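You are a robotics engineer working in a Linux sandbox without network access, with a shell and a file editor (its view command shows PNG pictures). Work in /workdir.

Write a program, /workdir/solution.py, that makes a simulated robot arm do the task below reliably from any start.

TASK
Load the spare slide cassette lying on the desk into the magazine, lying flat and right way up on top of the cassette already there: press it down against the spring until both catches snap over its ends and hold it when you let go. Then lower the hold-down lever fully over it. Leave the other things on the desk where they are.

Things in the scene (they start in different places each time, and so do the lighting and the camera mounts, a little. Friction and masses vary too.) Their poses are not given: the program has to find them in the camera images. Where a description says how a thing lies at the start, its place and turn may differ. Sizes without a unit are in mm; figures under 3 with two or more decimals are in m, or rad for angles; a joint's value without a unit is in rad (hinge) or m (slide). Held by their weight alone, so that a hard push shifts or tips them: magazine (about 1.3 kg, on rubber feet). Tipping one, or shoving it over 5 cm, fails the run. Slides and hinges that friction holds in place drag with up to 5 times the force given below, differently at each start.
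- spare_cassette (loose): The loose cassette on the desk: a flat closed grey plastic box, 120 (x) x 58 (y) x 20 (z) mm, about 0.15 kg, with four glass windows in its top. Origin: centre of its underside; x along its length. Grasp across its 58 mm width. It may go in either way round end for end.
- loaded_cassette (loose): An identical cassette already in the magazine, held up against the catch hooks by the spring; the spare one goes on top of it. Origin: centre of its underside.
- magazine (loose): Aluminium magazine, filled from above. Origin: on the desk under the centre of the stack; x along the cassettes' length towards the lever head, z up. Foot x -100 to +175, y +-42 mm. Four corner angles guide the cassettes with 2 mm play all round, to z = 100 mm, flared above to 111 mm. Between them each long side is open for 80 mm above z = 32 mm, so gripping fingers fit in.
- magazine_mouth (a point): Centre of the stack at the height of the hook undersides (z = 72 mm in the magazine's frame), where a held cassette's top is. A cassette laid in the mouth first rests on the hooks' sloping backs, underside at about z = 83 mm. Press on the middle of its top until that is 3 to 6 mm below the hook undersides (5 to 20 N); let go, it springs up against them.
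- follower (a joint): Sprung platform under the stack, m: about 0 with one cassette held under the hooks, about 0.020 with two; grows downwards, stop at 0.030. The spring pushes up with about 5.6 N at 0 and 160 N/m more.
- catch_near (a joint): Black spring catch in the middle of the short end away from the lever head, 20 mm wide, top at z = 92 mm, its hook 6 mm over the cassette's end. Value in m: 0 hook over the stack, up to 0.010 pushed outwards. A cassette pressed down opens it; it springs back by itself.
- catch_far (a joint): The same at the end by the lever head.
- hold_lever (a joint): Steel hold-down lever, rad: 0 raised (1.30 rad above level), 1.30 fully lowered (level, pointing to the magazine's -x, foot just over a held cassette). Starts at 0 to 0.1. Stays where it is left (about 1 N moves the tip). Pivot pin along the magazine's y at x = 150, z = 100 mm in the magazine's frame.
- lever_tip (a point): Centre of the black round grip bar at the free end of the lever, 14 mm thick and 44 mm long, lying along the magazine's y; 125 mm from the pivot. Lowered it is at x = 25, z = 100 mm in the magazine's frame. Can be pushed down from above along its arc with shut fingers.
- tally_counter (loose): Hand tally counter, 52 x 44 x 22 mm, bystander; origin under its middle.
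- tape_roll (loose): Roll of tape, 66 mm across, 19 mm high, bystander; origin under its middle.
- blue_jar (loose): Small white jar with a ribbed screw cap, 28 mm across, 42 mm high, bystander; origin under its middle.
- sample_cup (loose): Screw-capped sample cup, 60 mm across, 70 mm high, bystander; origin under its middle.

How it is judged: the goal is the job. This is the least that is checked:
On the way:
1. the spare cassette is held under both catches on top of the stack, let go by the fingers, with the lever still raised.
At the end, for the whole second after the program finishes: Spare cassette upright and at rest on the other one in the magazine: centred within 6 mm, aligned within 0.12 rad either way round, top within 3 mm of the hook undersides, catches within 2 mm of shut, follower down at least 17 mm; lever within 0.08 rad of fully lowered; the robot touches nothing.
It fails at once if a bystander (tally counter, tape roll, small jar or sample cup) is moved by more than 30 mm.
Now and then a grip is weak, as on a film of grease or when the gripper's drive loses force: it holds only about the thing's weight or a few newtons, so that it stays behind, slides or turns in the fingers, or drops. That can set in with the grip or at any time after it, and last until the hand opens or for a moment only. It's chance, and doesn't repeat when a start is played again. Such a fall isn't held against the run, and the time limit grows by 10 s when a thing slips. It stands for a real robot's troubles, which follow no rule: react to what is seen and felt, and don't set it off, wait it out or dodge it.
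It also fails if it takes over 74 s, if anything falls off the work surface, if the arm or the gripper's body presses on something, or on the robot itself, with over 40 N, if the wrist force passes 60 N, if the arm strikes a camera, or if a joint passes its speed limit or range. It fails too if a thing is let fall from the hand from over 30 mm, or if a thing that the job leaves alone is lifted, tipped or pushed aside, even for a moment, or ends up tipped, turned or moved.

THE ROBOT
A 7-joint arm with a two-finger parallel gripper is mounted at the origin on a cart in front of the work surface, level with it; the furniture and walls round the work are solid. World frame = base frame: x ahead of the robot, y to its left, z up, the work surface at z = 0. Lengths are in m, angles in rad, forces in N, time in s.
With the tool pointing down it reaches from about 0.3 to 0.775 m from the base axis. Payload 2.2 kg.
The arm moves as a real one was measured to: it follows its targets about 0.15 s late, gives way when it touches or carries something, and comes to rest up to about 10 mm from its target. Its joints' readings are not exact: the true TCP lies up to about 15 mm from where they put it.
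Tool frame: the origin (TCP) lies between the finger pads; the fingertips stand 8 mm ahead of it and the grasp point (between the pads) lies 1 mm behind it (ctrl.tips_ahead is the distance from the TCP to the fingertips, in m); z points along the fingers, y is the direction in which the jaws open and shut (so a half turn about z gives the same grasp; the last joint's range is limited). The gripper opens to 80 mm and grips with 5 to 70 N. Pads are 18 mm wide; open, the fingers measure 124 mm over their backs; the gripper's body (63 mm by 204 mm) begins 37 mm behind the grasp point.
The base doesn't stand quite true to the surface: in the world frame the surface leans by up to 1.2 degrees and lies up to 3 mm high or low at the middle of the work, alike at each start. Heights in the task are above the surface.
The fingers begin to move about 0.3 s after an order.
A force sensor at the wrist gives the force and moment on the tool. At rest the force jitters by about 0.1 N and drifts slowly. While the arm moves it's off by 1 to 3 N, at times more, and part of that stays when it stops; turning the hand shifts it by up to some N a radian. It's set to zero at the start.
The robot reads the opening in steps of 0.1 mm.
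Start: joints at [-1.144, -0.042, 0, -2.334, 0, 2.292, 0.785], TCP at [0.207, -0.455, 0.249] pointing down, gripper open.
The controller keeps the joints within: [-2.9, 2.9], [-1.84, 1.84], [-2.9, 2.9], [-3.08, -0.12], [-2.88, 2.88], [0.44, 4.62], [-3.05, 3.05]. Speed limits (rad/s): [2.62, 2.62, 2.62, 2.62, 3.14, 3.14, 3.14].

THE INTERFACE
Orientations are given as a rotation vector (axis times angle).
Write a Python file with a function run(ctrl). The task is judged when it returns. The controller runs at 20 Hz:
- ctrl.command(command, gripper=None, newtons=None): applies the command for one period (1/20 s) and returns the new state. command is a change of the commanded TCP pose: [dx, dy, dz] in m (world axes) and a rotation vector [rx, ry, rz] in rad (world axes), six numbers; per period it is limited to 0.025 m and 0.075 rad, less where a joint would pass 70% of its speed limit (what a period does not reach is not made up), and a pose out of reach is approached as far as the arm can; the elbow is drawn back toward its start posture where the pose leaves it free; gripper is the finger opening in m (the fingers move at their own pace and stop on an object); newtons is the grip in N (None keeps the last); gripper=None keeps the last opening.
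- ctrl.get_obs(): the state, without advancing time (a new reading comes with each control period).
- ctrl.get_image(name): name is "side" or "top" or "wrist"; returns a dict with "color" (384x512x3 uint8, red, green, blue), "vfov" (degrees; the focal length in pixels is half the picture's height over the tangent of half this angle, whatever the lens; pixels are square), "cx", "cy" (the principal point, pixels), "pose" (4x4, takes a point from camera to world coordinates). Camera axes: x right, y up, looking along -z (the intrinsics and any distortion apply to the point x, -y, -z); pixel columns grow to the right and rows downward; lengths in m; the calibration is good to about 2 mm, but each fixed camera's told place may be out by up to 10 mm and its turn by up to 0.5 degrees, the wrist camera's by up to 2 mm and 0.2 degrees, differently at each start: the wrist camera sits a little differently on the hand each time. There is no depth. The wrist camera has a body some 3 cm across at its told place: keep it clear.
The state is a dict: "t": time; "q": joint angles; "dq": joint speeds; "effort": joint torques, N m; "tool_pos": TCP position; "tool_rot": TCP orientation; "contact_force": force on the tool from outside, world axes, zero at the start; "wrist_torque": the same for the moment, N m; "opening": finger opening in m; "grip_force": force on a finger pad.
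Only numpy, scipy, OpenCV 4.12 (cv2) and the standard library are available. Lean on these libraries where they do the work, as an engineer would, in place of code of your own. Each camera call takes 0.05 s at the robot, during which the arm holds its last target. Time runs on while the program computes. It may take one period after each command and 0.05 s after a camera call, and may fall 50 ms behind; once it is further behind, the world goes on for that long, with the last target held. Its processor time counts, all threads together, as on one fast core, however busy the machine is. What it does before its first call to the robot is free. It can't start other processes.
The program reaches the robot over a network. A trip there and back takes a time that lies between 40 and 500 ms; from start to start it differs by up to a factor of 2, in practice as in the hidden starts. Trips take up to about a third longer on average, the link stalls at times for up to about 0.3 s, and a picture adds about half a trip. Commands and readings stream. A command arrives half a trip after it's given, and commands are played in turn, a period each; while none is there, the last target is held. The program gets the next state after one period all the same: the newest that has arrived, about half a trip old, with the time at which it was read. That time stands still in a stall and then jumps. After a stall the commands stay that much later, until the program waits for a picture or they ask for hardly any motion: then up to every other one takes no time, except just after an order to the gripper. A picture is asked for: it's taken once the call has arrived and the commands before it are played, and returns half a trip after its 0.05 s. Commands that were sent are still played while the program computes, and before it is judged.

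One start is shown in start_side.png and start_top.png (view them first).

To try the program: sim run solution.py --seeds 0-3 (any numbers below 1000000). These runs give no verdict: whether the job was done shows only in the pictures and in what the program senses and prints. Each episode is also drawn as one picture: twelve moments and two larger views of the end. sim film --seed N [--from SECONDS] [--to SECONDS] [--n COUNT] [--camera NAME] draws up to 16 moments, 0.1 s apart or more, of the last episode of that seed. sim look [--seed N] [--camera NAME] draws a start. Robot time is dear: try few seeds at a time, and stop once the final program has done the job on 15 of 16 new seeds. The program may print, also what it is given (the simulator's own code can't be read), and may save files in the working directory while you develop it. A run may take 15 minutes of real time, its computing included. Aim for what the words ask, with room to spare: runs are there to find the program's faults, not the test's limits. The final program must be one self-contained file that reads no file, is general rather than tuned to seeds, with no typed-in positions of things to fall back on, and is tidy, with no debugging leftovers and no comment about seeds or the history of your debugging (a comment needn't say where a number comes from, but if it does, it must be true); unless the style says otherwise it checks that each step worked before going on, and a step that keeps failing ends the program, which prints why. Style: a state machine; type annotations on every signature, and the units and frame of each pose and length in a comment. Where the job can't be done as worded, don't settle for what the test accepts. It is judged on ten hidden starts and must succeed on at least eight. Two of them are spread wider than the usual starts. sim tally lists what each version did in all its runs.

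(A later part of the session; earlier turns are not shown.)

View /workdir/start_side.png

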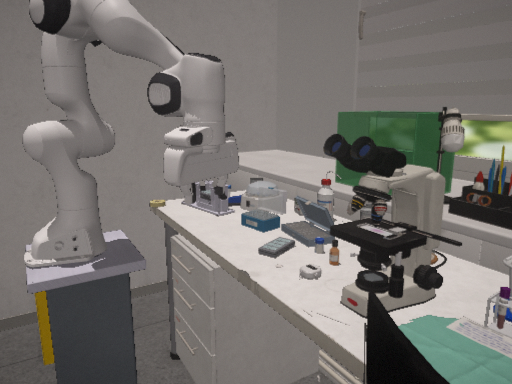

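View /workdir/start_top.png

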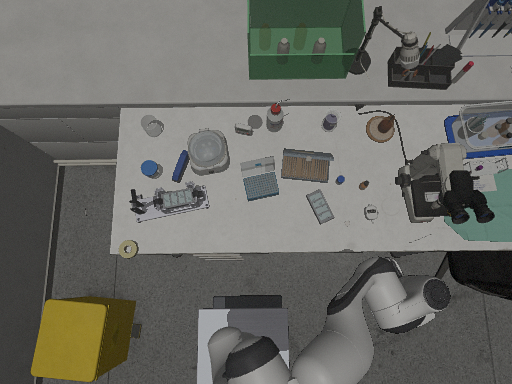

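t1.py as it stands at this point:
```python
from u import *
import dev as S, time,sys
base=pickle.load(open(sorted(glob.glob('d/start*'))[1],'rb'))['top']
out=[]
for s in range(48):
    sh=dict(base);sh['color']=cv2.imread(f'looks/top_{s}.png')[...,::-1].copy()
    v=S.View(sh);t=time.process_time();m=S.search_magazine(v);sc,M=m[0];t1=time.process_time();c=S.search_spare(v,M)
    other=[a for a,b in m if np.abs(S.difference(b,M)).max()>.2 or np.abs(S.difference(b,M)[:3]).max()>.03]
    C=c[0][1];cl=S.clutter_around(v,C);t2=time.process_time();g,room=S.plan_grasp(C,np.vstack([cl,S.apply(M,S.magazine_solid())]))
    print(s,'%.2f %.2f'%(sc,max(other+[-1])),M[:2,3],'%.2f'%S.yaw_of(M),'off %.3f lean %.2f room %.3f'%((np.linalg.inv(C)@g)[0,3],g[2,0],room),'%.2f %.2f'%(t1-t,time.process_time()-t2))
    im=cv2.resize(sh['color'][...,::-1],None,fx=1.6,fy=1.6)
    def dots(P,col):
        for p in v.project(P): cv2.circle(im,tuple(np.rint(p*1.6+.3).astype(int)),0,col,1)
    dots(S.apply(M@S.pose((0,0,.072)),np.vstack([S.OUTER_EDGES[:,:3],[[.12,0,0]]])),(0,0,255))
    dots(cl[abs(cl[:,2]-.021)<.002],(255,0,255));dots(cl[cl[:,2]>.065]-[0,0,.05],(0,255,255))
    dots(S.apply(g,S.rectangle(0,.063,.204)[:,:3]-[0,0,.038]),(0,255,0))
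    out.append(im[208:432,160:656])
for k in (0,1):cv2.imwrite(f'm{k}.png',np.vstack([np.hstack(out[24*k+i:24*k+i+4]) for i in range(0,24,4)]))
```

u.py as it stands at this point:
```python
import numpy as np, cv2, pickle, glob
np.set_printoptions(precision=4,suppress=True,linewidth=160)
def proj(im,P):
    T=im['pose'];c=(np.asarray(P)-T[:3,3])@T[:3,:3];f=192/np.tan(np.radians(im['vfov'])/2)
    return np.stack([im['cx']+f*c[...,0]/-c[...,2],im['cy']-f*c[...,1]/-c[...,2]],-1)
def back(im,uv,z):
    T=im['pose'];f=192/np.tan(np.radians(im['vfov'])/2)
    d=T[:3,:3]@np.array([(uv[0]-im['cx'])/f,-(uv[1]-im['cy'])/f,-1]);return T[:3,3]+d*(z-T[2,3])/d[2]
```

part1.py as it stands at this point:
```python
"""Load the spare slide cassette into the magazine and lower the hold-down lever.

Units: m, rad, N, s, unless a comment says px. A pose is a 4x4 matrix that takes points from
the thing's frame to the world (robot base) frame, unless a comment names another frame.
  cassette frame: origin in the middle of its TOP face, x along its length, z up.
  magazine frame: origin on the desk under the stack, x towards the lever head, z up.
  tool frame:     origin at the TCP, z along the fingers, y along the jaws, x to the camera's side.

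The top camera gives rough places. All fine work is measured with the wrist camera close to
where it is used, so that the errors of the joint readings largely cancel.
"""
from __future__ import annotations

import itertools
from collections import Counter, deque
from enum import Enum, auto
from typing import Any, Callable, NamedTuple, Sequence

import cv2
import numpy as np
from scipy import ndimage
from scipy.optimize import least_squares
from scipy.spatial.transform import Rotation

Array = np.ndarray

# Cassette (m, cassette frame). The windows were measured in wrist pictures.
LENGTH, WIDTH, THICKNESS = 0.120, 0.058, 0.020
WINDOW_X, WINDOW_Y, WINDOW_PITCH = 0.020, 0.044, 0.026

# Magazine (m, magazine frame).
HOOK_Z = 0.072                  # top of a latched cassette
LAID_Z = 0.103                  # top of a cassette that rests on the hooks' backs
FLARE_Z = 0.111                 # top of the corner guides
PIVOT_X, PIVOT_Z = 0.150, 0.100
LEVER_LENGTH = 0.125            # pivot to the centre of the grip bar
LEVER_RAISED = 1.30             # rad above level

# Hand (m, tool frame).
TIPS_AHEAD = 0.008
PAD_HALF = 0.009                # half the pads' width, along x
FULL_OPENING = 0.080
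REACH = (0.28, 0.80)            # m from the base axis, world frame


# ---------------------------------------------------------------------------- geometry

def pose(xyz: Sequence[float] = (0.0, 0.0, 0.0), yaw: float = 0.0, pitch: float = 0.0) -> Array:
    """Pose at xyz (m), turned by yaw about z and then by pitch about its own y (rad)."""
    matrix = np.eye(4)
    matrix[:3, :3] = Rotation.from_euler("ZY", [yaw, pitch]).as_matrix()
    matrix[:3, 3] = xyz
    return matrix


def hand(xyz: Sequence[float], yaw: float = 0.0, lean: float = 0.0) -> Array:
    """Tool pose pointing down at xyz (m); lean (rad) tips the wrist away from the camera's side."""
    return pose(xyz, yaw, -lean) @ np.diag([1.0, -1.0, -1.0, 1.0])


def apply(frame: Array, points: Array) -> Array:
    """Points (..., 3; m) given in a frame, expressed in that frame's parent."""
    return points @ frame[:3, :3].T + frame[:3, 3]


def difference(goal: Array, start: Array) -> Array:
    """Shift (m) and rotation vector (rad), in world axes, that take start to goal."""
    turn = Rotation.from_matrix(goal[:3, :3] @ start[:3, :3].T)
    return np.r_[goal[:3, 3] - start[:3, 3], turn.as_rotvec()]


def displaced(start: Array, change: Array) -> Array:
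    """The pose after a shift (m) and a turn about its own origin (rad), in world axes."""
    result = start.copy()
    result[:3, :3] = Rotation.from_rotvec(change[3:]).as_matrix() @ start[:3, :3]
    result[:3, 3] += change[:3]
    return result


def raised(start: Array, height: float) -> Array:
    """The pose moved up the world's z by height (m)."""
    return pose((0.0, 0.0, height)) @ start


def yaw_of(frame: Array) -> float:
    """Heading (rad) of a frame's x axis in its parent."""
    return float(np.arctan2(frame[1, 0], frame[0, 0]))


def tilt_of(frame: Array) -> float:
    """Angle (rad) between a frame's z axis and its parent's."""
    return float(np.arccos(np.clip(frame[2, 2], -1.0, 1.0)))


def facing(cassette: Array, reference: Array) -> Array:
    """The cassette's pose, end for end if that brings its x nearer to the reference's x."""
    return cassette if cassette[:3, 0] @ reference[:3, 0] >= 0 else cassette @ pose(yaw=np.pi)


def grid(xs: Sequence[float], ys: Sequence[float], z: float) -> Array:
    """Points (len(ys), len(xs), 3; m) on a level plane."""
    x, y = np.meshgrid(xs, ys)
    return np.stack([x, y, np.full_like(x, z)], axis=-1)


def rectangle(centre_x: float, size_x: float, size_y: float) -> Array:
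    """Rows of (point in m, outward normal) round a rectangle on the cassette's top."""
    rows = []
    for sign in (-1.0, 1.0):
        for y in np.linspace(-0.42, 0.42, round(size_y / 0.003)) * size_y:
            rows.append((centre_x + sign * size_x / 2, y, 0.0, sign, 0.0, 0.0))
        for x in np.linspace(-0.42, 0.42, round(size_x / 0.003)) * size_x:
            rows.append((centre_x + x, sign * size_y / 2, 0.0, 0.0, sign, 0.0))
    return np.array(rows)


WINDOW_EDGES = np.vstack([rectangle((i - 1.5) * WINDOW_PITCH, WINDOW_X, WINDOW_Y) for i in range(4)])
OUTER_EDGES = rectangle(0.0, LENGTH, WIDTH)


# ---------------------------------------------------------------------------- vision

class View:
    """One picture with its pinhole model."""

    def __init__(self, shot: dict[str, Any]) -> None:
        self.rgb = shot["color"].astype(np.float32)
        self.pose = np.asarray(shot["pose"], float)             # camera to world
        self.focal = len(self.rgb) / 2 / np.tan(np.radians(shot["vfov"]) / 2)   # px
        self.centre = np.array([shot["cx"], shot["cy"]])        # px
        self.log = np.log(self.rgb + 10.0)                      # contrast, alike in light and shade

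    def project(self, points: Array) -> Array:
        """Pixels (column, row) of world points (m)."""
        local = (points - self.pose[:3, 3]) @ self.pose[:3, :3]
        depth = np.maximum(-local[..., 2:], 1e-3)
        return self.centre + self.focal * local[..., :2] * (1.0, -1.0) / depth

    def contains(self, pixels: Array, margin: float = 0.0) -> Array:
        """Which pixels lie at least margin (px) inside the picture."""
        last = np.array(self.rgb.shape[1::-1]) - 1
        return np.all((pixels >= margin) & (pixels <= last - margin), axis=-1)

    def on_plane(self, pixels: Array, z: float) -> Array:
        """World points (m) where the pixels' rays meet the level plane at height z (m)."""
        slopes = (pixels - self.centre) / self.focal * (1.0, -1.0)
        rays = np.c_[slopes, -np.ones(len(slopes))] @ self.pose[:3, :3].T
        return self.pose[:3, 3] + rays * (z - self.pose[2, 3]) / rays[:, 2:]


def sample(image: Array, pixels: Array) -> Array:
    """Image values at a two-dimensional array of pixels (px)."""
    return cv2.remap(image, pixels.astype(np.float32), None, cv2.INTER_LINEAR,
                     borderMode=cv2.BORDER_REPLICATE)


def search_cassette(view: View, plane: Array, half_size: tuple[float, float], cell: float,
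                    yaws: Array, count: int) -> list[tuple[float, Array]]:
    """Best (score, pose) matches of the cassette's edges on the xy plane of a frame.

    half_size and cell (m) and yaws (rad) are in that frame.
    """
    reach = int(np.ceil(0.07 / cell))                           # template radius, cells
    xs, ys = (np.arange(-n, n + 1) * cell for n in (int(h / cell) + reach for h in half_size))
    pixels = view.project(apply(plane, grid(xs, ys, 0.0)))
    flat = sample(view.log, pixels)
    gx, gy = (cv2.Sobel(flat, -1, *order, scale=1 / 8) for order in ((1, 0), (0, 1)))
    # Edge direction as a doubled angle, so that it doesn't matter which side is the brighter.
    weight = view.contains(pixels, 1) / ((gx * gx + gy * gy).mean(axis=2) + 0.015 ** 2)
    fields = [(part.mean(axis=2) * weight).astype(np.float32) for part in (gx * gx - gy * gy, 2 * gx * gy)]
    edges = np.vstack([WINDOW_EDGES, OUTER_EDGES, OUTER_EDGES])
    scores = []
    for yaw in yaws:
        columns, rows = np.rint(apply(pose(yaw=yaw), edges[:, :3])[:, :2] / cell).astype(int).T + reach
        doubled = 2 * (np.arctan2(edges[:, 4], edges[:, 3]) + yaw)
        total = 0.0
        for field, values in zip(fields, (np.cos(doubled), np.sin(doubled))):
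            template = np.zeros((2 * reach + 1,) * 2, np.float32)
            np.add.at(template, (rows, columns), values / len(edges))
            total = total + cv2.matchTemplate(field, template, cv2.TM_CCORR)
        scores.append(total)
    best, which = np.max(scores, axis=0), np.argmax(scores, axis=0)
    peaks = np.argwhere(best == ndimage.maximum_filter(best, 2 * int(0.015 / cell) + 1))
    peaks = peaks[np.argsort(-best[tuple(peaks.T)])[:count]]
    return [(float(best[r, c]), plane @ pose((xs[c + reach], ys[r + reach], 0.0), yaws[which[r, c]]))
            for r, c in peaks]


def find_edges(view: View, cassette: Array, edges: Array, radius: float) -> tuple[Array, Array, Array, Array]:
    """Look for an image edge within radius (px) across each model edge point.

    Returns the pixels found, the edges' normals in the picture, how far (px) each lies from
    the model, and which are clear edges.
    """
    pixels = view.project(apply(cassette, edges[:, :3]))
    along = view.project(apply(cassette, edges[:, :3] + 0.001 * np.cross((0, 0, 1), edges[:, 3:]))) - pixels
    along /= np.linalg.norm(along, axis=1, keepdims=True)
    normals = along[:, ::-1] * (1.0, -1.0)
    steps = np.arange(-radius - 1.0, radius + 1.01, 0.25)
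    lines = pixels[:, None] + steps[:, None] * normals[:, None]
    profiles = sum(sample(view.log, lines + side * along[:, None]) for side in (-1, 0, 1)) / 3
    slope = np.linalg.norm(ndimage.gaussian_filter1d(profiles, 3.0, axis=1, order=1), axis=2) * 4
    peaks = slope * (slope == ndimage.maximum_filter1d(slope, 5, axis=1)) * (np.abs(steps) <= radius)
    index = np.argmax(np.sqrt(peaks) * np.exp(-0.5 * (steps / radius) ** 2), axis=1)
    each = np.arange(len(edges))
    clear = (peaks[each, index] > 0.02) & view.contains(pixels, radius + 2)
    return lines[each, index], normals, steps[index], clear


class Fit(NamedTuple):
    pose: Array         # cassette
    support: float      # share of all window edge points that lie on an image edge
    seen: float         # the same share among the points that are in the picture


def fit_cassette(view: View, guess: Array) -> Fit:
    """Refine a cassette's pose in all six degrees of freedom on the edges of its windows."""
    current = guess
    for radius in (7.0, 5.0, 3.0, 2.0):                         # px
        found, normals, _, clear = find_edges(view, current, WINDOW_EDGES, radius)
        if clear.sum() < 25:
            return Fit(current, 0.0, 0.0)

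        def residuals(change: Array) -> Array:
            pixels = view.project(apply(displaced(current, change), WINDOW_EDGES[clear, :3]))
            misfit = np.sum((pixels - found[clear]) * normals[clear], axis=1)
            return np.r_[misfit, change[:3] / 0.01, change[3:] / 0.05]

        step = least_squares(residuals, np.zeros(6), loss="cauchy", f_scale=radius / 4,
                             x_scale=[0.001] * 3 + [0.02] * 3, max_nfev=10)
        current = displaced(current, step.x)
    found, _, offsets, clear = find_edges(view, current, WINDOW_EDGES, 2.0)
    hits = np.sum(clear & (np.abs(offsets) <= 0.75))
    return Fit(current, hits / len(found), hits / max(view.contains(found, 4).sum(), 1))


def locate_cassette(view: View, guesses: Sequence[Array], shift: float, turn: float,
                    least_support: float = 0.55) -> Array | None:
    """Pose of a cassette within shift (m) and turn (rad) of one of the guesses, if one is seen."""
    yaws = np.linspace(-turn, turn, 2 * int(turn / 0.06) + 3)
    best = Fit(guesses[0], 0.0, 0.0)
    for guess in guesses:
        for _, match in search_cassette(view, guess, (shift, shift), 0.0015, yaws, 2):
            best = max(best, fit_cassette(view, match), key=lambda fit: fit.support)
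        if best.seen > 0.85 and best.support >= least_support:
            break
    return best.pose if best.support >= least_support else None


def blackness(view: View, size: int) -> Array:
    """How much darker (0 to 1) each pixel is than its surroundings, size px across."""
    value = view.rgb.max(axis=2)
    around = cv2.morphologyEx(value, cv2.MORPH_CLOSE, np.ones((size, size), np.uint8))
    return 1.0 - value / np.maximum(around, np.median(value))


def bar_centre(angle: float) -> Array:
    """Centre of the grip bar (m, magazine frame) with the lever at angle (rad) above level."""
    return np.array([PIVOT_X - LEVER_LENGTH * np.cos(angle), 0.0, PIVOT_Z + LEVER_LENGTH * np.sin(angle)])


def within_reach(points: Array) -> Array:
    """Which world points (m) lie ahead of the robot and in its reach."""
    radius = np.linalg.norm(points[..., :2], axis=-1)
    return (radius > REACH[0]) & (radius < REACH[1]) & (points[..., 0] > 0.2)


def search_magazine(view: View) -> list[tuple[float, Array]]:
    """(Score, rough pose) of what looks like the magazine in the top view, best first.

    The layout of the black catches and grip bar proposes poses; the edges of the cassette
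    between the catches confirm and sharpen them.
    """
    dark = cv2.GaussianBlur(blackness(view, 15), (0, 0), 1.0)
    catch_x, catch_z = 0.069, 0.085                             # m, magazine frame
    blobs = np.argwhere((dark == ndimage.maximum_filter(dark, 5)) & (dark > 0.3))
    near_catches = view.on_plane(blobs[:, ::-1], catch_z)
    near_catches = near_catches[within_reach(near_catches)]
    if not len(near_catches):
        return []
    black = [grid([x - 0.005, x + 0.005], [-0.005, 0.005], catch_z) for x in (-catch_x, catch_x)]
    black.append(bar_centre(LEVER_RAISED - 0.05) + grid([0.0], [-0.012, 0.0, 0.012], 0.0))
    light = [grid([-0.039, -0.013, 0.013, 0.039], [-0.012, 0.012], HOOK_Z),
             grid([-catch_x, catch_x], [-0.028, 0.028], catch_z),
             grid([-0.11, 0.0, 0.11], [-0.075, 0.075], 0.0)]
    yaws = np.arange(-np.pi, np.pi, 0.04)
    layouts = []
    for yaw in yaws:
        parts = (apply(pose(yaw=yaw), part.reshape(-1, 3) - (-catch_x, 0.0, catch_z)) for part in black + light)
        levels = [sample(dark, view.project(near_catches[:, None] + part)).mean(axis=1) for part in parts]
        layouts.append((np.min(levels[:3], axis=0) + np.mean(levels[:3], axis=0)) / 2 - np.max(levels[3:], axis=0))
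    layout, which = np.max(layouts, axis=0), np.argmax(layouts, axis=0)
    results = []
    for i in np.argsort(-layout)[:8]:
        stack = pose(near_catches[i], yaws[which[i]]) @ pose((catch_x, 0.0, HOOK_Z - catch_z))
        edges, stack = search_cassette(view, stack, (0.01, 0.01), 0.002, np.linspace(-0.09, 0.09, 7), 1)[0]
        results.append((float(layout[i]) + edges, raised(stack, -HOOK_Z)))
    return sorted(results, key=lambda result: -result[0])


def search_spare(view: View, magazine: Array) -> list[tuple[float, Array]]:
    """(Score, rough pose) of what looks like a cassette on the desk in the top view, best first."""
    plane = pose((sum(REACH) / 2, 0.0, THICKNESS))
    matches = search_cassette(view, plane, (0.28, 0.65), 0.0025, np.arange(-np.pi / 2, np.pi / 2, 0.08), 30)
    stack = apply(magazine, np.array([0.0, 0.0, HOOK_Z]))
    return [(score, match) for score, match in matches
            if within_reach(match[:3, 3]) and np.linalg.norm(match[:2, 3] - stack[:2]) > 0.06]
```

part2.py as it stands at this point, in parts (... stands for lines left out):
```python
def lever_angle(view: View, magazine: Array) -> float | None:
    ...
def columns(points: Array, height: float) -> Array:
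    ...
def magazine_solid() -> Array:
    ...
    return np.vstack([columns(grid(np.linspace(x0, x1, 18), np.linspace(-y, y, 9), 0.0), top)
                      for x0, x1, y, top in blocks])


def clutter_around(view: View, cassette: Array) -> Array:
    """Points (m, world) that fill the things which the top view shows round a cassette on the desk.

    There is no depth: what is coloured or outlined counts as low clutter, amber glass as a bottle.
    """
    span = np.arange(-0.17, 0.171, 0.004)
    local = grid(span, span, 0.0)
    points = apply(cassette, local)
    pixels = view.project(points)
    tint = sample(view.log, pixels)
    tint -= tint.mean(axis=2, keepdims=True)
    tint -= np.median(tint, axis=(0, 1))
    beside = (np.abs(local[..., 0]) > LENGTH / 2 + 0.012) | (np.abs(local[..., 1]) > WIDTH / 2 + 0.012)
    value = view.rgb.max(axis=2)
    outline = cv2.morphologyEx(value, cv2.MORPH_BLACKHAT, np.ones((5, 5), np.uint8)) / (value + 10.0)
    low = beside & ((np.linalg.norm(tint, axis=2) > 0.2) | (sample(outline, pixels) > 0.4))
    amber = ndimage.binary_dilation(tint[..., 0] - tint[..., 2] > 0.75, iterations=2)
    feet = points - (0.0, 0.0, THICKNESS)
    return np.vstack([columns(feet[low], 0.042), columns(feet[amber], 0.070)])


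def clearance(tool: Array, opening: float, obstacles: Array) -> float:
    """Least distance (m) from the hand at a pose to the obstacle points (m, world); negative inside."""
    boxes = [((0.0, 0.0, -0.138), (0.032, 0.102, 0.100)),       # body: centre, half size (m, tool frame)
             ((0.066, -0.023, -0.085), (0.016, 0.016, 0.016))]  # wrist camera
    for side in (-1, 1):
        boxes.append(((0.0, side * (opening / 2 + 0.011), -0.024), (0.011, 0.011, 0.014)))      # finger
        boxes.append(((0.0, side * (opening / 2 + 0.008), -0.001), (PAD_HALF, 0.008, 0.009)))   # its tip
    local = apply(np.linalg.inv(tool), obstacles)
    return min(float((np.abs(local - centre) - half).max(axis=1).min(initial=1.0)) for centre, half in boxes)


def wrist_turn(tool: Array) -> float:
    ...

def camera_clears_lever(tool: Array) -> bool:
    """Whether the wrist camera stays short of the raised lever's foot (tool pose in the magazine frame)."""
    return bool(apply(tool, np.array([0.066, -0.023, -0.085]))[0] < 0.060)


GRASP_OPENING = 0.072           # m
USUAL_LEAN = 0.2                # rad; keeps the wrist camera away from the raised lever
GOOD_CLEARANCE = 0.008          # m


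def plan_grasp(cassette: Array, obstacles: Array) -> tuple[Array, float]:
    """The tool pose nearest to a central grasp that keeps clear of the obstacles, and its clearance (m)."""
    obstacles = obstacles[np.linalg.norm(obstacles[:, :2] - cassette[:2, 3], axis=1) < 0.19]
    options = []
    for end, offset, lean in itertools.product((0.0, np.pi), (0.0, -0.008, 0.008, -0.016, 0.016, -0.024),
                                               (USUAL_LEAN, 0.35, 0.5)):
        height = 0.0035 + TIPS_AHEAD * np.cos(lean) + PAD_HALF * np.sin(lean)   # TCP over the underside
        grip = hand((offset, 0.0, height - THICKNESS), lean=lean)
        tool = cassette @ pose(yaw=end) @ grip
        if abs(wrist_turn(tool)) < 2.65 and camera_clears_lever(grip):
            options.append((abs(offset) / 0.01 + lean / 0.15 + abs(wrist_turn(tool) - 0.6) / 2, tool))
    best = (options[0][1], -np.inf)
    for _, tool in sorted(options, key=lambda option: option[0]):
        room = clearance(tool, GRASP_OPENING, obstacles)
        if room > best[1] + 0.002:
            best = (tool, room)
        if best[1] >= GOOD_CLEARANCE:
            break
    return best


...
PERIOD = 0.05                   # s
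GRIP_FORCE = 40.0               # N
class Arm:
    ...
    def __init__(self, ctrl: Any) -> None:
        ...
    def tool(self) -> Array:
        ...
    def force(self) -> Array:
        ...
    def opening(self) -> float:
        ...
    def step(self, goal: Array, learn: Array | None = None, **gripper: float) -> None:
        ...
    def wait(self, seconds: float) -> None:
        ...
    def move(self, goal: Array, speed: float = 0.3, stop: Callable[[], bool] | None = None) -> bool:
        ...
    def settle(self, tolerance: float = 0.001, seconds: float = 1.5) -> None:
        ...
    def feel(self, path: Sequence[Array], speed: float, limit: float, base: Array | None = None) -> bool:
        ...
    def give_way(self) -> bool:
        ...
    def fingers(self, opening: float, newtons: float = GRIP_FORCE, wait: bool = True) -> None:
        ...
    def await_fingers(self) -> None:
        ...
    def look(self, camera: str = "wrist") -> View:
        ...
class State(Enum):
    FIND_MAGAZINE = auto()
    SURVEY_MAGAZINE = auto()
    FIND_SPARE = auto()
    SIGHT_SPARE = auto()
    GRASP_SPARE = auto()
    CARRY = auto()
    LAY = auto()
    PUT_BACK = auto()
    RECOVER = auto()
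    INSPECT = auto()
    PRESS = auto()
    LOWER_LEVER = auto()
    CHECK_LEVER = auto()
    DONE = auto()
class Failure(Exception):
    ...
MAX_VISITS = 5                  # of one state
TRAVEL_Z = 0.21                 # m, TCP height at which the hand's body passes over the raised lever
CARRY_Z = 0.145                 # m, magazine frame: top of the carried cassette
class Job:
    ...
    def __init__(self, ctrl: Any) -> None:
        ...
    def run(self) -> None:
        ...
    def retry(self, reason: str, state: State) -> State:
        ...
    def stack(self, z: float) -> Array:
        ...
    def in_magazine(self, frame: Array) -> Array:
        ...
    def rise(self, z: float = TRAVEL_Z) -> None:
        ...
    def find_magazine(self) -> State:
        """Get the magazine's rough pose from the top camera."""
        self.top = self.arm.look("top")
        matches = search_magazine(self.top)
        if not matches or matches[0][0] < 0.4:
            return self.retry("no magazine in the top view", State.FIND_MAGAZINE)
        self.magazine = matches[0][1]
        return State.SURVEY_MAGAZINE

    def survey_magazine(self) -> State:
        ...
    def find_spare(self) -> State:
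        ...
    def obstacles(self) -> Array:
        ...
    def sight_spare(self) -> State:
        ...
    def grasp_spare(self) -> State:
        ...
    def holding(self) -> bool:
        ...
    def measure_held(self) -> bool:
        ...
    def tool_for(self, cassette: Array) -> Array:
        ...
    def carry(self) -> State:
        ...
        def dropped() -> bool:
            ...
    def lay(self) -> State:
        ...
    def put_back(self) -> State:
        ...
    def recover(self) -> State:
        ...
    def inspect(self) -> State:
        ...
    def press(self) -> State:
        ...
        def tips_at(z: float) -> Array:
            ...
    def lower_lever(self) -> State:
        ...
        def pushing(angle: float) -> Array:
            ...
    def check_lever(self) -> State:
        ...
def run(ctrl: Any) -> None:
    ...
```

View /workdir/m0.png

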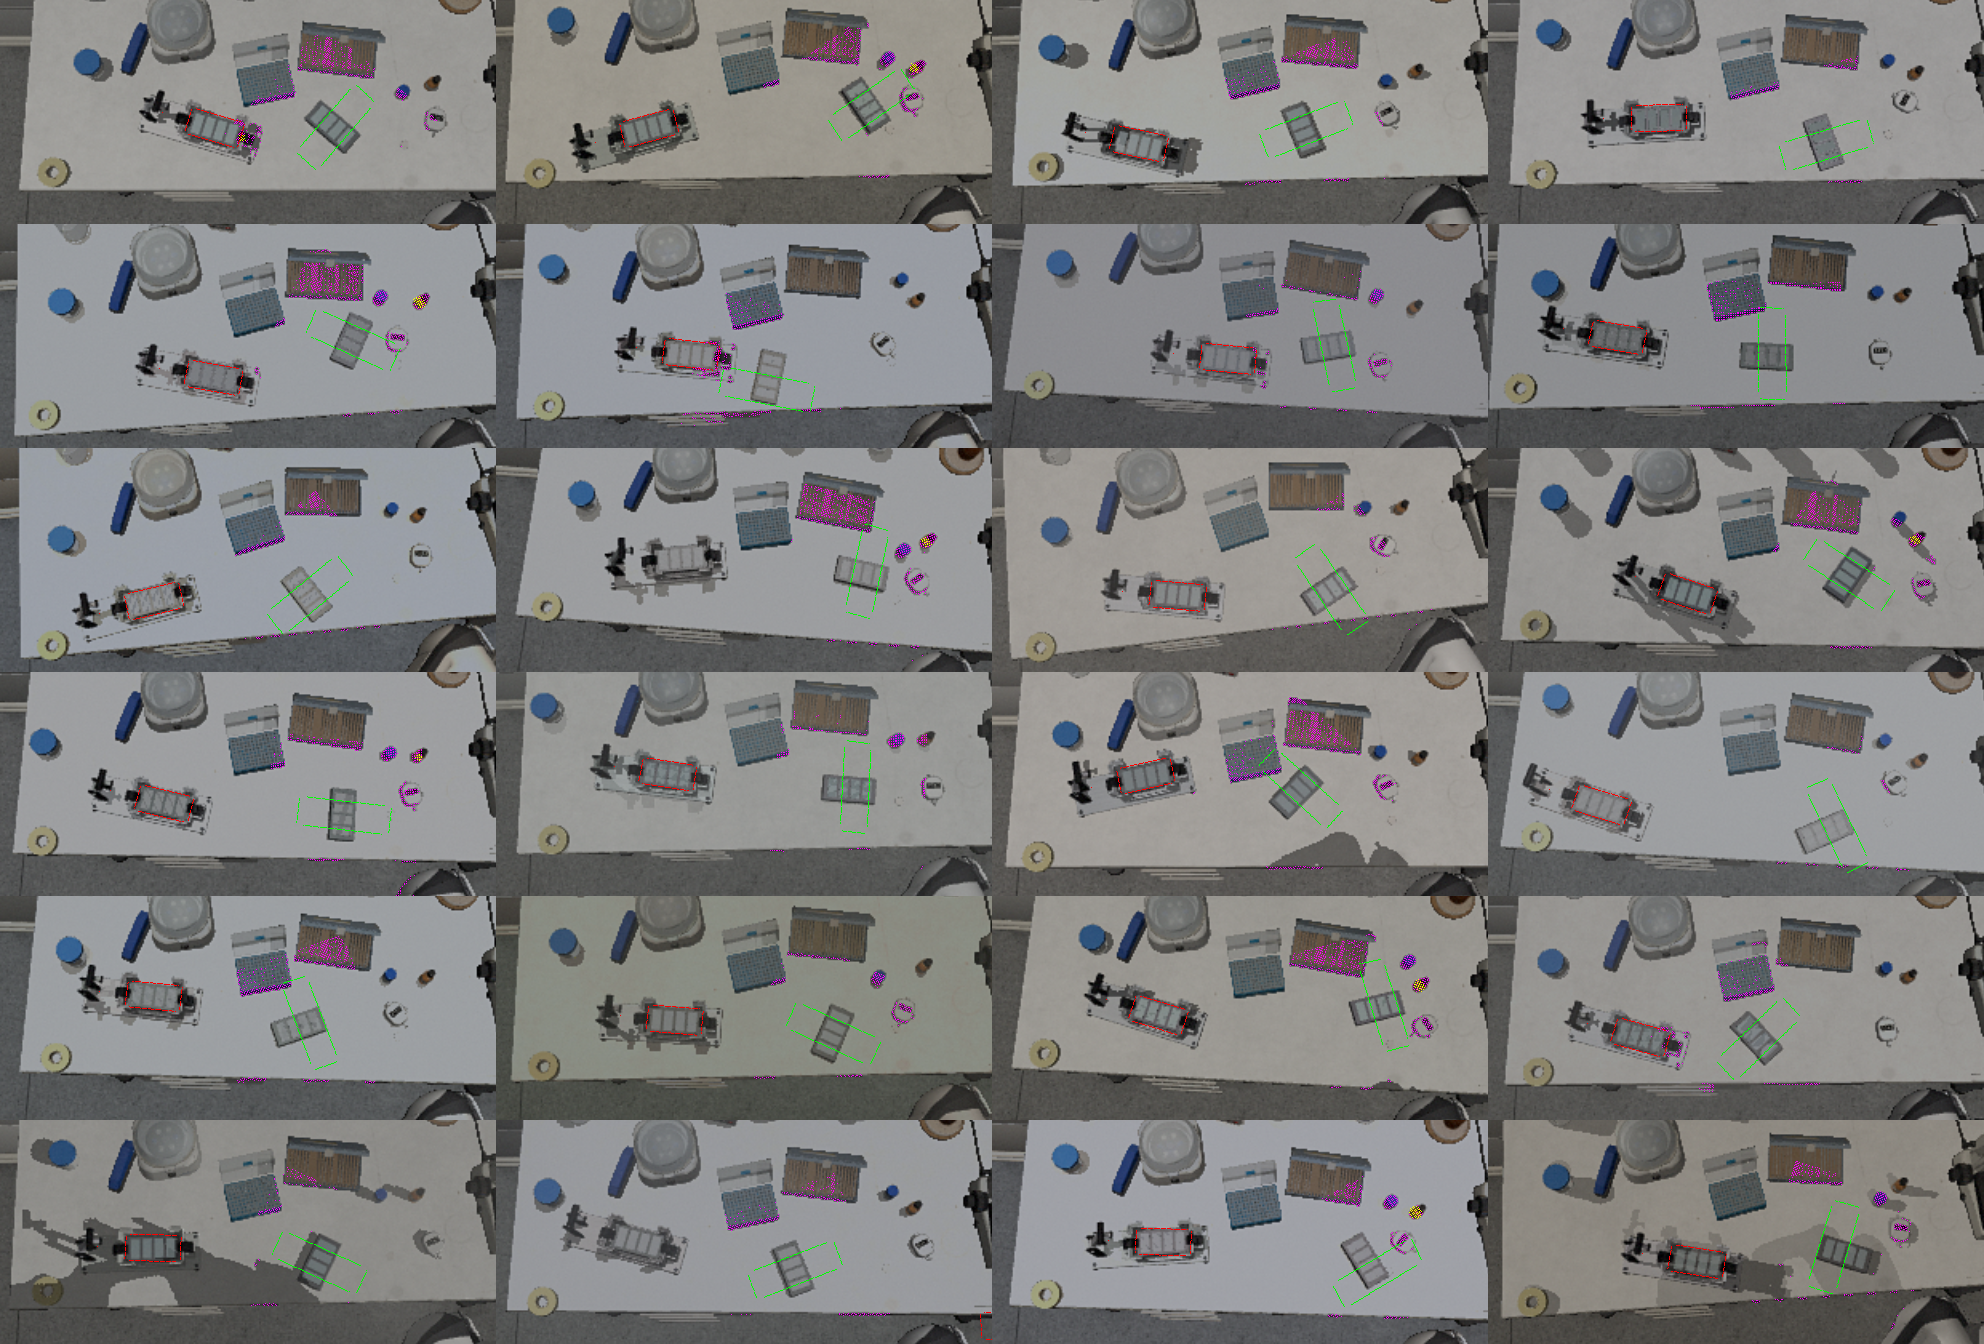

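```bash
cd /workdir; python3 - <<'E'
s=open('part1.py').read()
s=s.replace("np.argsort(-layout)[:8]","np.argsort(-layout)[:50]")
open('part1.py','w').write(s)
s=open('part2.py').read()
a=s.index("    low = beside &");b=s.index("def clearance")
s=s[:a]+'''    outlined = beside & (sample(outline, pixels) > 0.4)
    coloured = beside & (np.linalg.norm(tint, axis=2) > 0.2)
    amber = ndimage.binary_dilation((tint[..., 0] - tint[..., 2] > 0.75) & (sample(value, pixels) > 45), iterations=2)
    feet = points - (0.0, 0.0, THICKNESS)
    return np.vstack([columns(feet[outlined], 0.022), columns(feet[coloured], 0.040), columns(feet[amber], 0.070)])


'''+s[b:]
s=s.replace("There is no depth: what is coloured or outlined counts as low clutter, amber glass as a bottle.","There is no depth, so heights are guessed: a dark outline is a flat thing, colour is a box or\n    a jar, and amber glass is a bottle.")
s=s.replace("USUAL_LEAN = 0.2 ","USUAL_LEAN = 0.1 ").replace("(USUAL_LEAN, 0.35, 0.5)","(0.0, USUAL_LEAN, 0.2, 0.35, 0.5)").replace("lean / 0.15 +","abs(lean - USUAL_LEAN) / 0.15 +").replace("GOOD_CLEARANCE = 0.008","GOOD_CLEARANCE = 0.006").replace("matches[0][0] < 0.4:","matches[0][0] < 0.55:")
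open('part2.py','w').write(s)
E
cat part1.py part2.py wrap.py > dev.py; OMP_NUM_THREADS=1 python3 t1.py; sim run dev.py --seeds 0
```

```text
0 1.05 0.78 [0.4441 0.033 ] 1.27 off 0.000 lean 0.10 room 0.028 0.50 0.00
1 1.16 0.69 [0.446  0.1669] 1.82 off 0.000 lean 0.10 room 0.016 0.48 0.00
2 1.00 0.65 [0.4124 0.1799] 1.35 off 0.000 lean 0.10 room 0.041 0.47 0.00
3 0.96 0.51 [0.4677 0.1283] 1.57 off 0.000 lean 0.10 room 0.053 0.48 0.00
4 0.96 0.65 [0.3878 0.0357] 1.38 off -0.000 lean 0.10 room 0.016 0.56 0.00
5 0.94 0.63 [0.4398 0.076 ] 1.44 off -0.024 lean 0.20 room 0.002 0.52 0.06
6 0.95 0.51 [ 0.4281 -0.0137] 1.46 off 0.000 lean 0.10 room 0.023 0.55 0.00
7 0.97 0.66 [0.4795 0.2187] 1.39 off 0.000 lean 0.10 room 0.011 0.52 0.00
8 0.88 0.60 [0.3917 0.1642] 1.79 off -0.000 lean 0.10 room 0.023 0.54 0.00
9 0.82 0.57 [0.4824 0.0969] 1.61 off -0.000 lean 0.10 room 0.012 0.51 0.00
10 0.92 0.52 [0.4017 0.0958] 1.47 off 0.000 lean 0.10 room 0.012 0.48 0.00
11 0.97 0.55 [0.4057 0.0659] 1.24 off 0.000 lean 0.10 room 0.027 0.53 0.00
12 1.05 0.61 [0.4378 0.1429] 1.32 off 0.000 lean 0.10 room 0.033 0.52 0.00
13 0.84 0.66 [0.5025 0.1264] 1.40 off 0.000 lean 0.10 room 0.028 0.51 0.00
14 0.92 0.53 [0.5001 0.166 ] 1.78 off -0.016 lean 0.10 room 0.007 0.52 0.02
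15 0.80 0.48 [0.4369 0.2525] 1.26 off -0.000 lean 0.10 room 0.023 0.52 0.00
16 1.01 0.52 [0.5081 0.1663] 1.46 off -0.000 lean 0.10 room 0.009 0.53 0.00
17 1.02 0.60 [0.454  0.1112] 1.47 off 0.000 lean 0.10 room 0.029 0.52 0.00
18 0.91 0.71 [0.4652 0.1381] 1.26 off 0.000 lean 0.10 room 0.011 0.52 0.00
19 0.83 0.59 [0.4169 0.1678] 1.29 off -0.000 lean 0.10 room 0.024 0.49 0.00
20 1.19 0.82 [0.4465 0.167 ] 1.53 off 0.000 lean 0.10 room 0.023 0.56 0.00
21 0.74 0.52 [0.4628 0.1862] 1.34 off 0.000 lean 0.10 room 0.029 0.51 0.00
22 0.97 0.58 [0.459  0.1272] 1.53 off 0.000 lean 0.10 room 0.010 0.51 0.00
23 1.05 0.79 [0.4143 0.0455] 1.40 off -0.000 lean 0.10 room 0.024 0.51 0.00
24 1.05 0.56 [0.5245 0.1635] 1.54 off -0.000 lean 0.10 room 0.015 0.56 0.00
25 0.98 0.49 [ 0.4254 -0.0212] 1.56 off 0.000 lean 0.10 room 0.012 0.50 0.00
26 0.53 0.45 [ 0.2496 -0.6082] -1.65 off 0.000 lean 0.10 room 0.020 0.49 0.00
27 0.85 0.55 [0.4287 0.1403] 1.51 off -0.000 lean 0.10 room 0.025 0.51 0.00
28 1.00 0.61 [0.4661 0.1764] 1.34 off -0.000 lean 0.10 room 0.023 0.53 0.00
29 0.95 0.59 [0.4942 0.1946] 1.38 off 0.000 lean 0.10 room 0.052 0.51 0.00
30 1.03 0.65 [0.5033 0.1894] 1.55 off 0.000 lean 0.10 room 0.028 0.52 0.00
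31 0.99 0.68 [0.4302 0.0976] 1.58 off 0.000 lean 0.10 room 0.007 0.52 0.00
32 1.14 0.55 [0.4646 0.1752] 1.54 off 0.000 lean 0.10 room 0.030 0.58 0.00
33 1.01 0.56 [0.5019 0.1656] 1.30 off 0.000 lean 0.10 room 0.007 0.57 0.00
34 0.88 0.51 [0.4242 0.0947] 1.67 off 0.000 lean 0.10 room 0.025 0.49 0.00
35 0.86 0.54 [0.5227 0.1532] 1.87 off 0.000 lean 0.10 room 0.024 0.49 0.00
36 1.02 0.47 [0.4195 0.1764] 1.46 off 0.000 lean 0.10 room 0.009 0.53 0.00
37 1.06 0.69 [0.5013 0.2298] 1.66 off -0.000 lean 0.10 room 0.007 0.56 0.00
38 1.03 0.59 [ 0.4041 -0.0209] 1.57 off -0.000 lean 0.10 room 0.029 0.52 0.00
39 1.04 0.52 [0.4439 0.1655] 1.38 off 0.000 lean 0.10 room 0.008 0.51 0.00
40 1.04 0.91 [0.4478 0.0977] 1.19 off 0.000 lean 0.10 room 0.024 0.51 0.00
41 0.83 0.44 [0.465  0.1595] 1.76 off -0.000 lean 0.10 room 0.027 0.52 0.00
42 0.98 0.48 [0.4928 0.1792] 1.62 off -0.000 lean 0.10 room 0.029 0.52 0.00
43 1.02 0.65 [0.4248 0.0431] 1.79 off 0.000 lean 0.10 room 0.024 0.50 0.00
44 0.91 0.65 [0.4089 0.0805] 1.81 off 0.000 lean 0.10 room 0.023 0.52 0.00
45 1.22 0.56 [0.4134 0.0965] 1.78 off 0.000 lean 0.10 room 0.007 0.52 0.00
46 1.10 0.57 [0.4619 0.0453] 1.60 off -0.000 lean 0.10 room 0.008 0.53 0.00
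47 0.79 0.56 [0.4646 0.1835] 1.24 off 0.016 lean 0.34 room 0.005 0.50 0.03
seed 0: stopped at 74.00 s: out of time (74.0 s, 0.99 s of it while the program computed)
  peaks (forces smoothed over 0.04 s; joint_speed as a share of its limit): {'wrist_N': 10.82, 'joint_speed': 0.3}
  printed:
      0.0 s  FIND_MAGAZINE
      0.1 s  SURVEY_MAGAZINE
    DBG mag [0.4811 0.0386 0.0773] 1.28630900086677 [-0.0113  0.0295]
    DBG mag [0.4811 0.0408 0.0773] 1.2896888116255192 [-0.0182  0.0231]
      6.7 s  FIND_SPARE
      6.7 s  SIGHT_SPARE
    DBG spare [ 0.4939 -0.231   0.0288] [-0.0011 -0.006   0.0088] 0.8465058585956429 [-0.0085  0.0328]
    DBG grasp [ 0.      0.     -0.0076] 0.08098976463981047 0.028834276989727847
      9.1 s  GRASP_SPARE
    DBG again [ 0.0007  0.0019 -0.0002  0.0032 -0.0067  0.0028]
    DBG at grasp [-0.0002  0.0001  0.0002 -0.0003  0.0012  0.0009]
    DBG grip 0.057783 40.000049471855164 [-1.0283 -0.7275 -0.5061]
     14.4 s  CARRY
     16.9 s  LAY
    DBG held [ 0.0009  0.0034  0.0001  0.0056  0.0029 -0.0058] (np.float64(0.6534090909090909), np.float64(1.0))
    DBG hover [ 0.0009 -0.0002 -0.0014  0.0006  0.0006  0.0091] [ 0.0025  0.0019  0.0008  0.0059 -0.0206 -0.0137]
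    DBG laid True [-0.0004  0.0013  0.1078] 9.795599038179581e-05 [-0.4269  0.0382  0.2459]
     23.7 s  INSPECT
    DBG inspect [-0.0003 -0.0006  0.1029] -0.0008712710777444632 [ 0.0189 -0.0008]
     26.2 s  PRESS
    DBG press True True 0.07284464868545368 [-0.0015  0.0003  0.0797] [0.4652 0.6507 5.3483] [-0.0055  0.0003]
    DBG press True True 0.06791215194872328 [-0.0017  0.0006  0.0746] [1.1914 0.8806 5.2456] [-0.0049 -0.0003]
     32.7 s  INSPECT
    DBG inspect [ 0.0004 -0.002   0.0722] -0.0002827014663098384 [0.0024 0.0017]
     33.9 s  LOWER_LEVER
    DBG arc True [0.0378 0.0027 0.1429] [-0.1684 -0.4039  2.1403]
    DBG end True [ 0.0392 -0.0003  0.113 ] [-0.8256 -2.1657  2.2809]
     41.6 s  CHECK_LEVER
    DBG lever 0.059999999999999915
             the lever isn't seen fully lowered
     44.1 s  LOWER_LEVER
    DBG arc True [ 0.0418 -0.0011  0.1358] [ 0.2061  0.599  -0.1547]
    DBG end True [0.0376 0.0005 0.1119] [-4.8619  0.1581  8.8059]
     51.6 s  CHECK_LEVER
    DBG lever 0.06999999999999992
             the lever isn't seen fully lowered
     53.0 s  LOWER_LEVER
    DBG arc True [ 0.0409 -0.0007  0.1327] [-0.0041  0.1327  0.1204]
    DBG end False [ 0.0377 -0.      0.1119] [-4.5965  0.0636  9.9543]
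     60.5 s  CHECK_LEVER
    DBG lever 0.06999999999999992
             the lever isn't seen fully lowered
     61.7 s  LOWER_LEVER
    DBG arc True [ 0.0425 -0.0015  0.1381] [ 0.2268  0.1651 -0.2893]
    DBG end True [0.0369 0.0006 0.1119] [-3.5198 -0.3759  6.7858]
     69.3 s  CHECK_LEVER
    DBG lever 0.06999999999999992
             the lever isn't seen fully lowered
     70.9 s  LOWER_LEVER
    /workdir/d/run_221992273.pkl
seed 0 drawn, picture: /workdir/pics/film_5_0.png
1 run
```

```bash
cd /workdir; cat > show.py <<'E'
from u import *
import sys
ims,log=pickle.load(open(sys.argv[1],'rb'))
im=[cv2.putText(i['color'][...,::-1].copy(),'%d t=%.1f'%(k,i['obs']['t']),(5,20),0,.6,(0,0,255),2) for k,i in enumerate(ims)]
if len(sys.argv)>2: im=im[int(sys.argv[2]):]
im=im[:16]
while len(im)%4: im.append(im[0]*0)
cv2.imwrite('m.png',np.vstack([np.hstack(im[i:i+4]) for i in range(0,len(im),4)]))
E
python3 show.py d/run_221992273.pkl; sim film --seed 0 --from 36 --to 44 --n 12
```

View /workdir/m.png

View /workdir/pics/film_5_0.png

```text
picture: /workdir/pics/part_0_0.png
```

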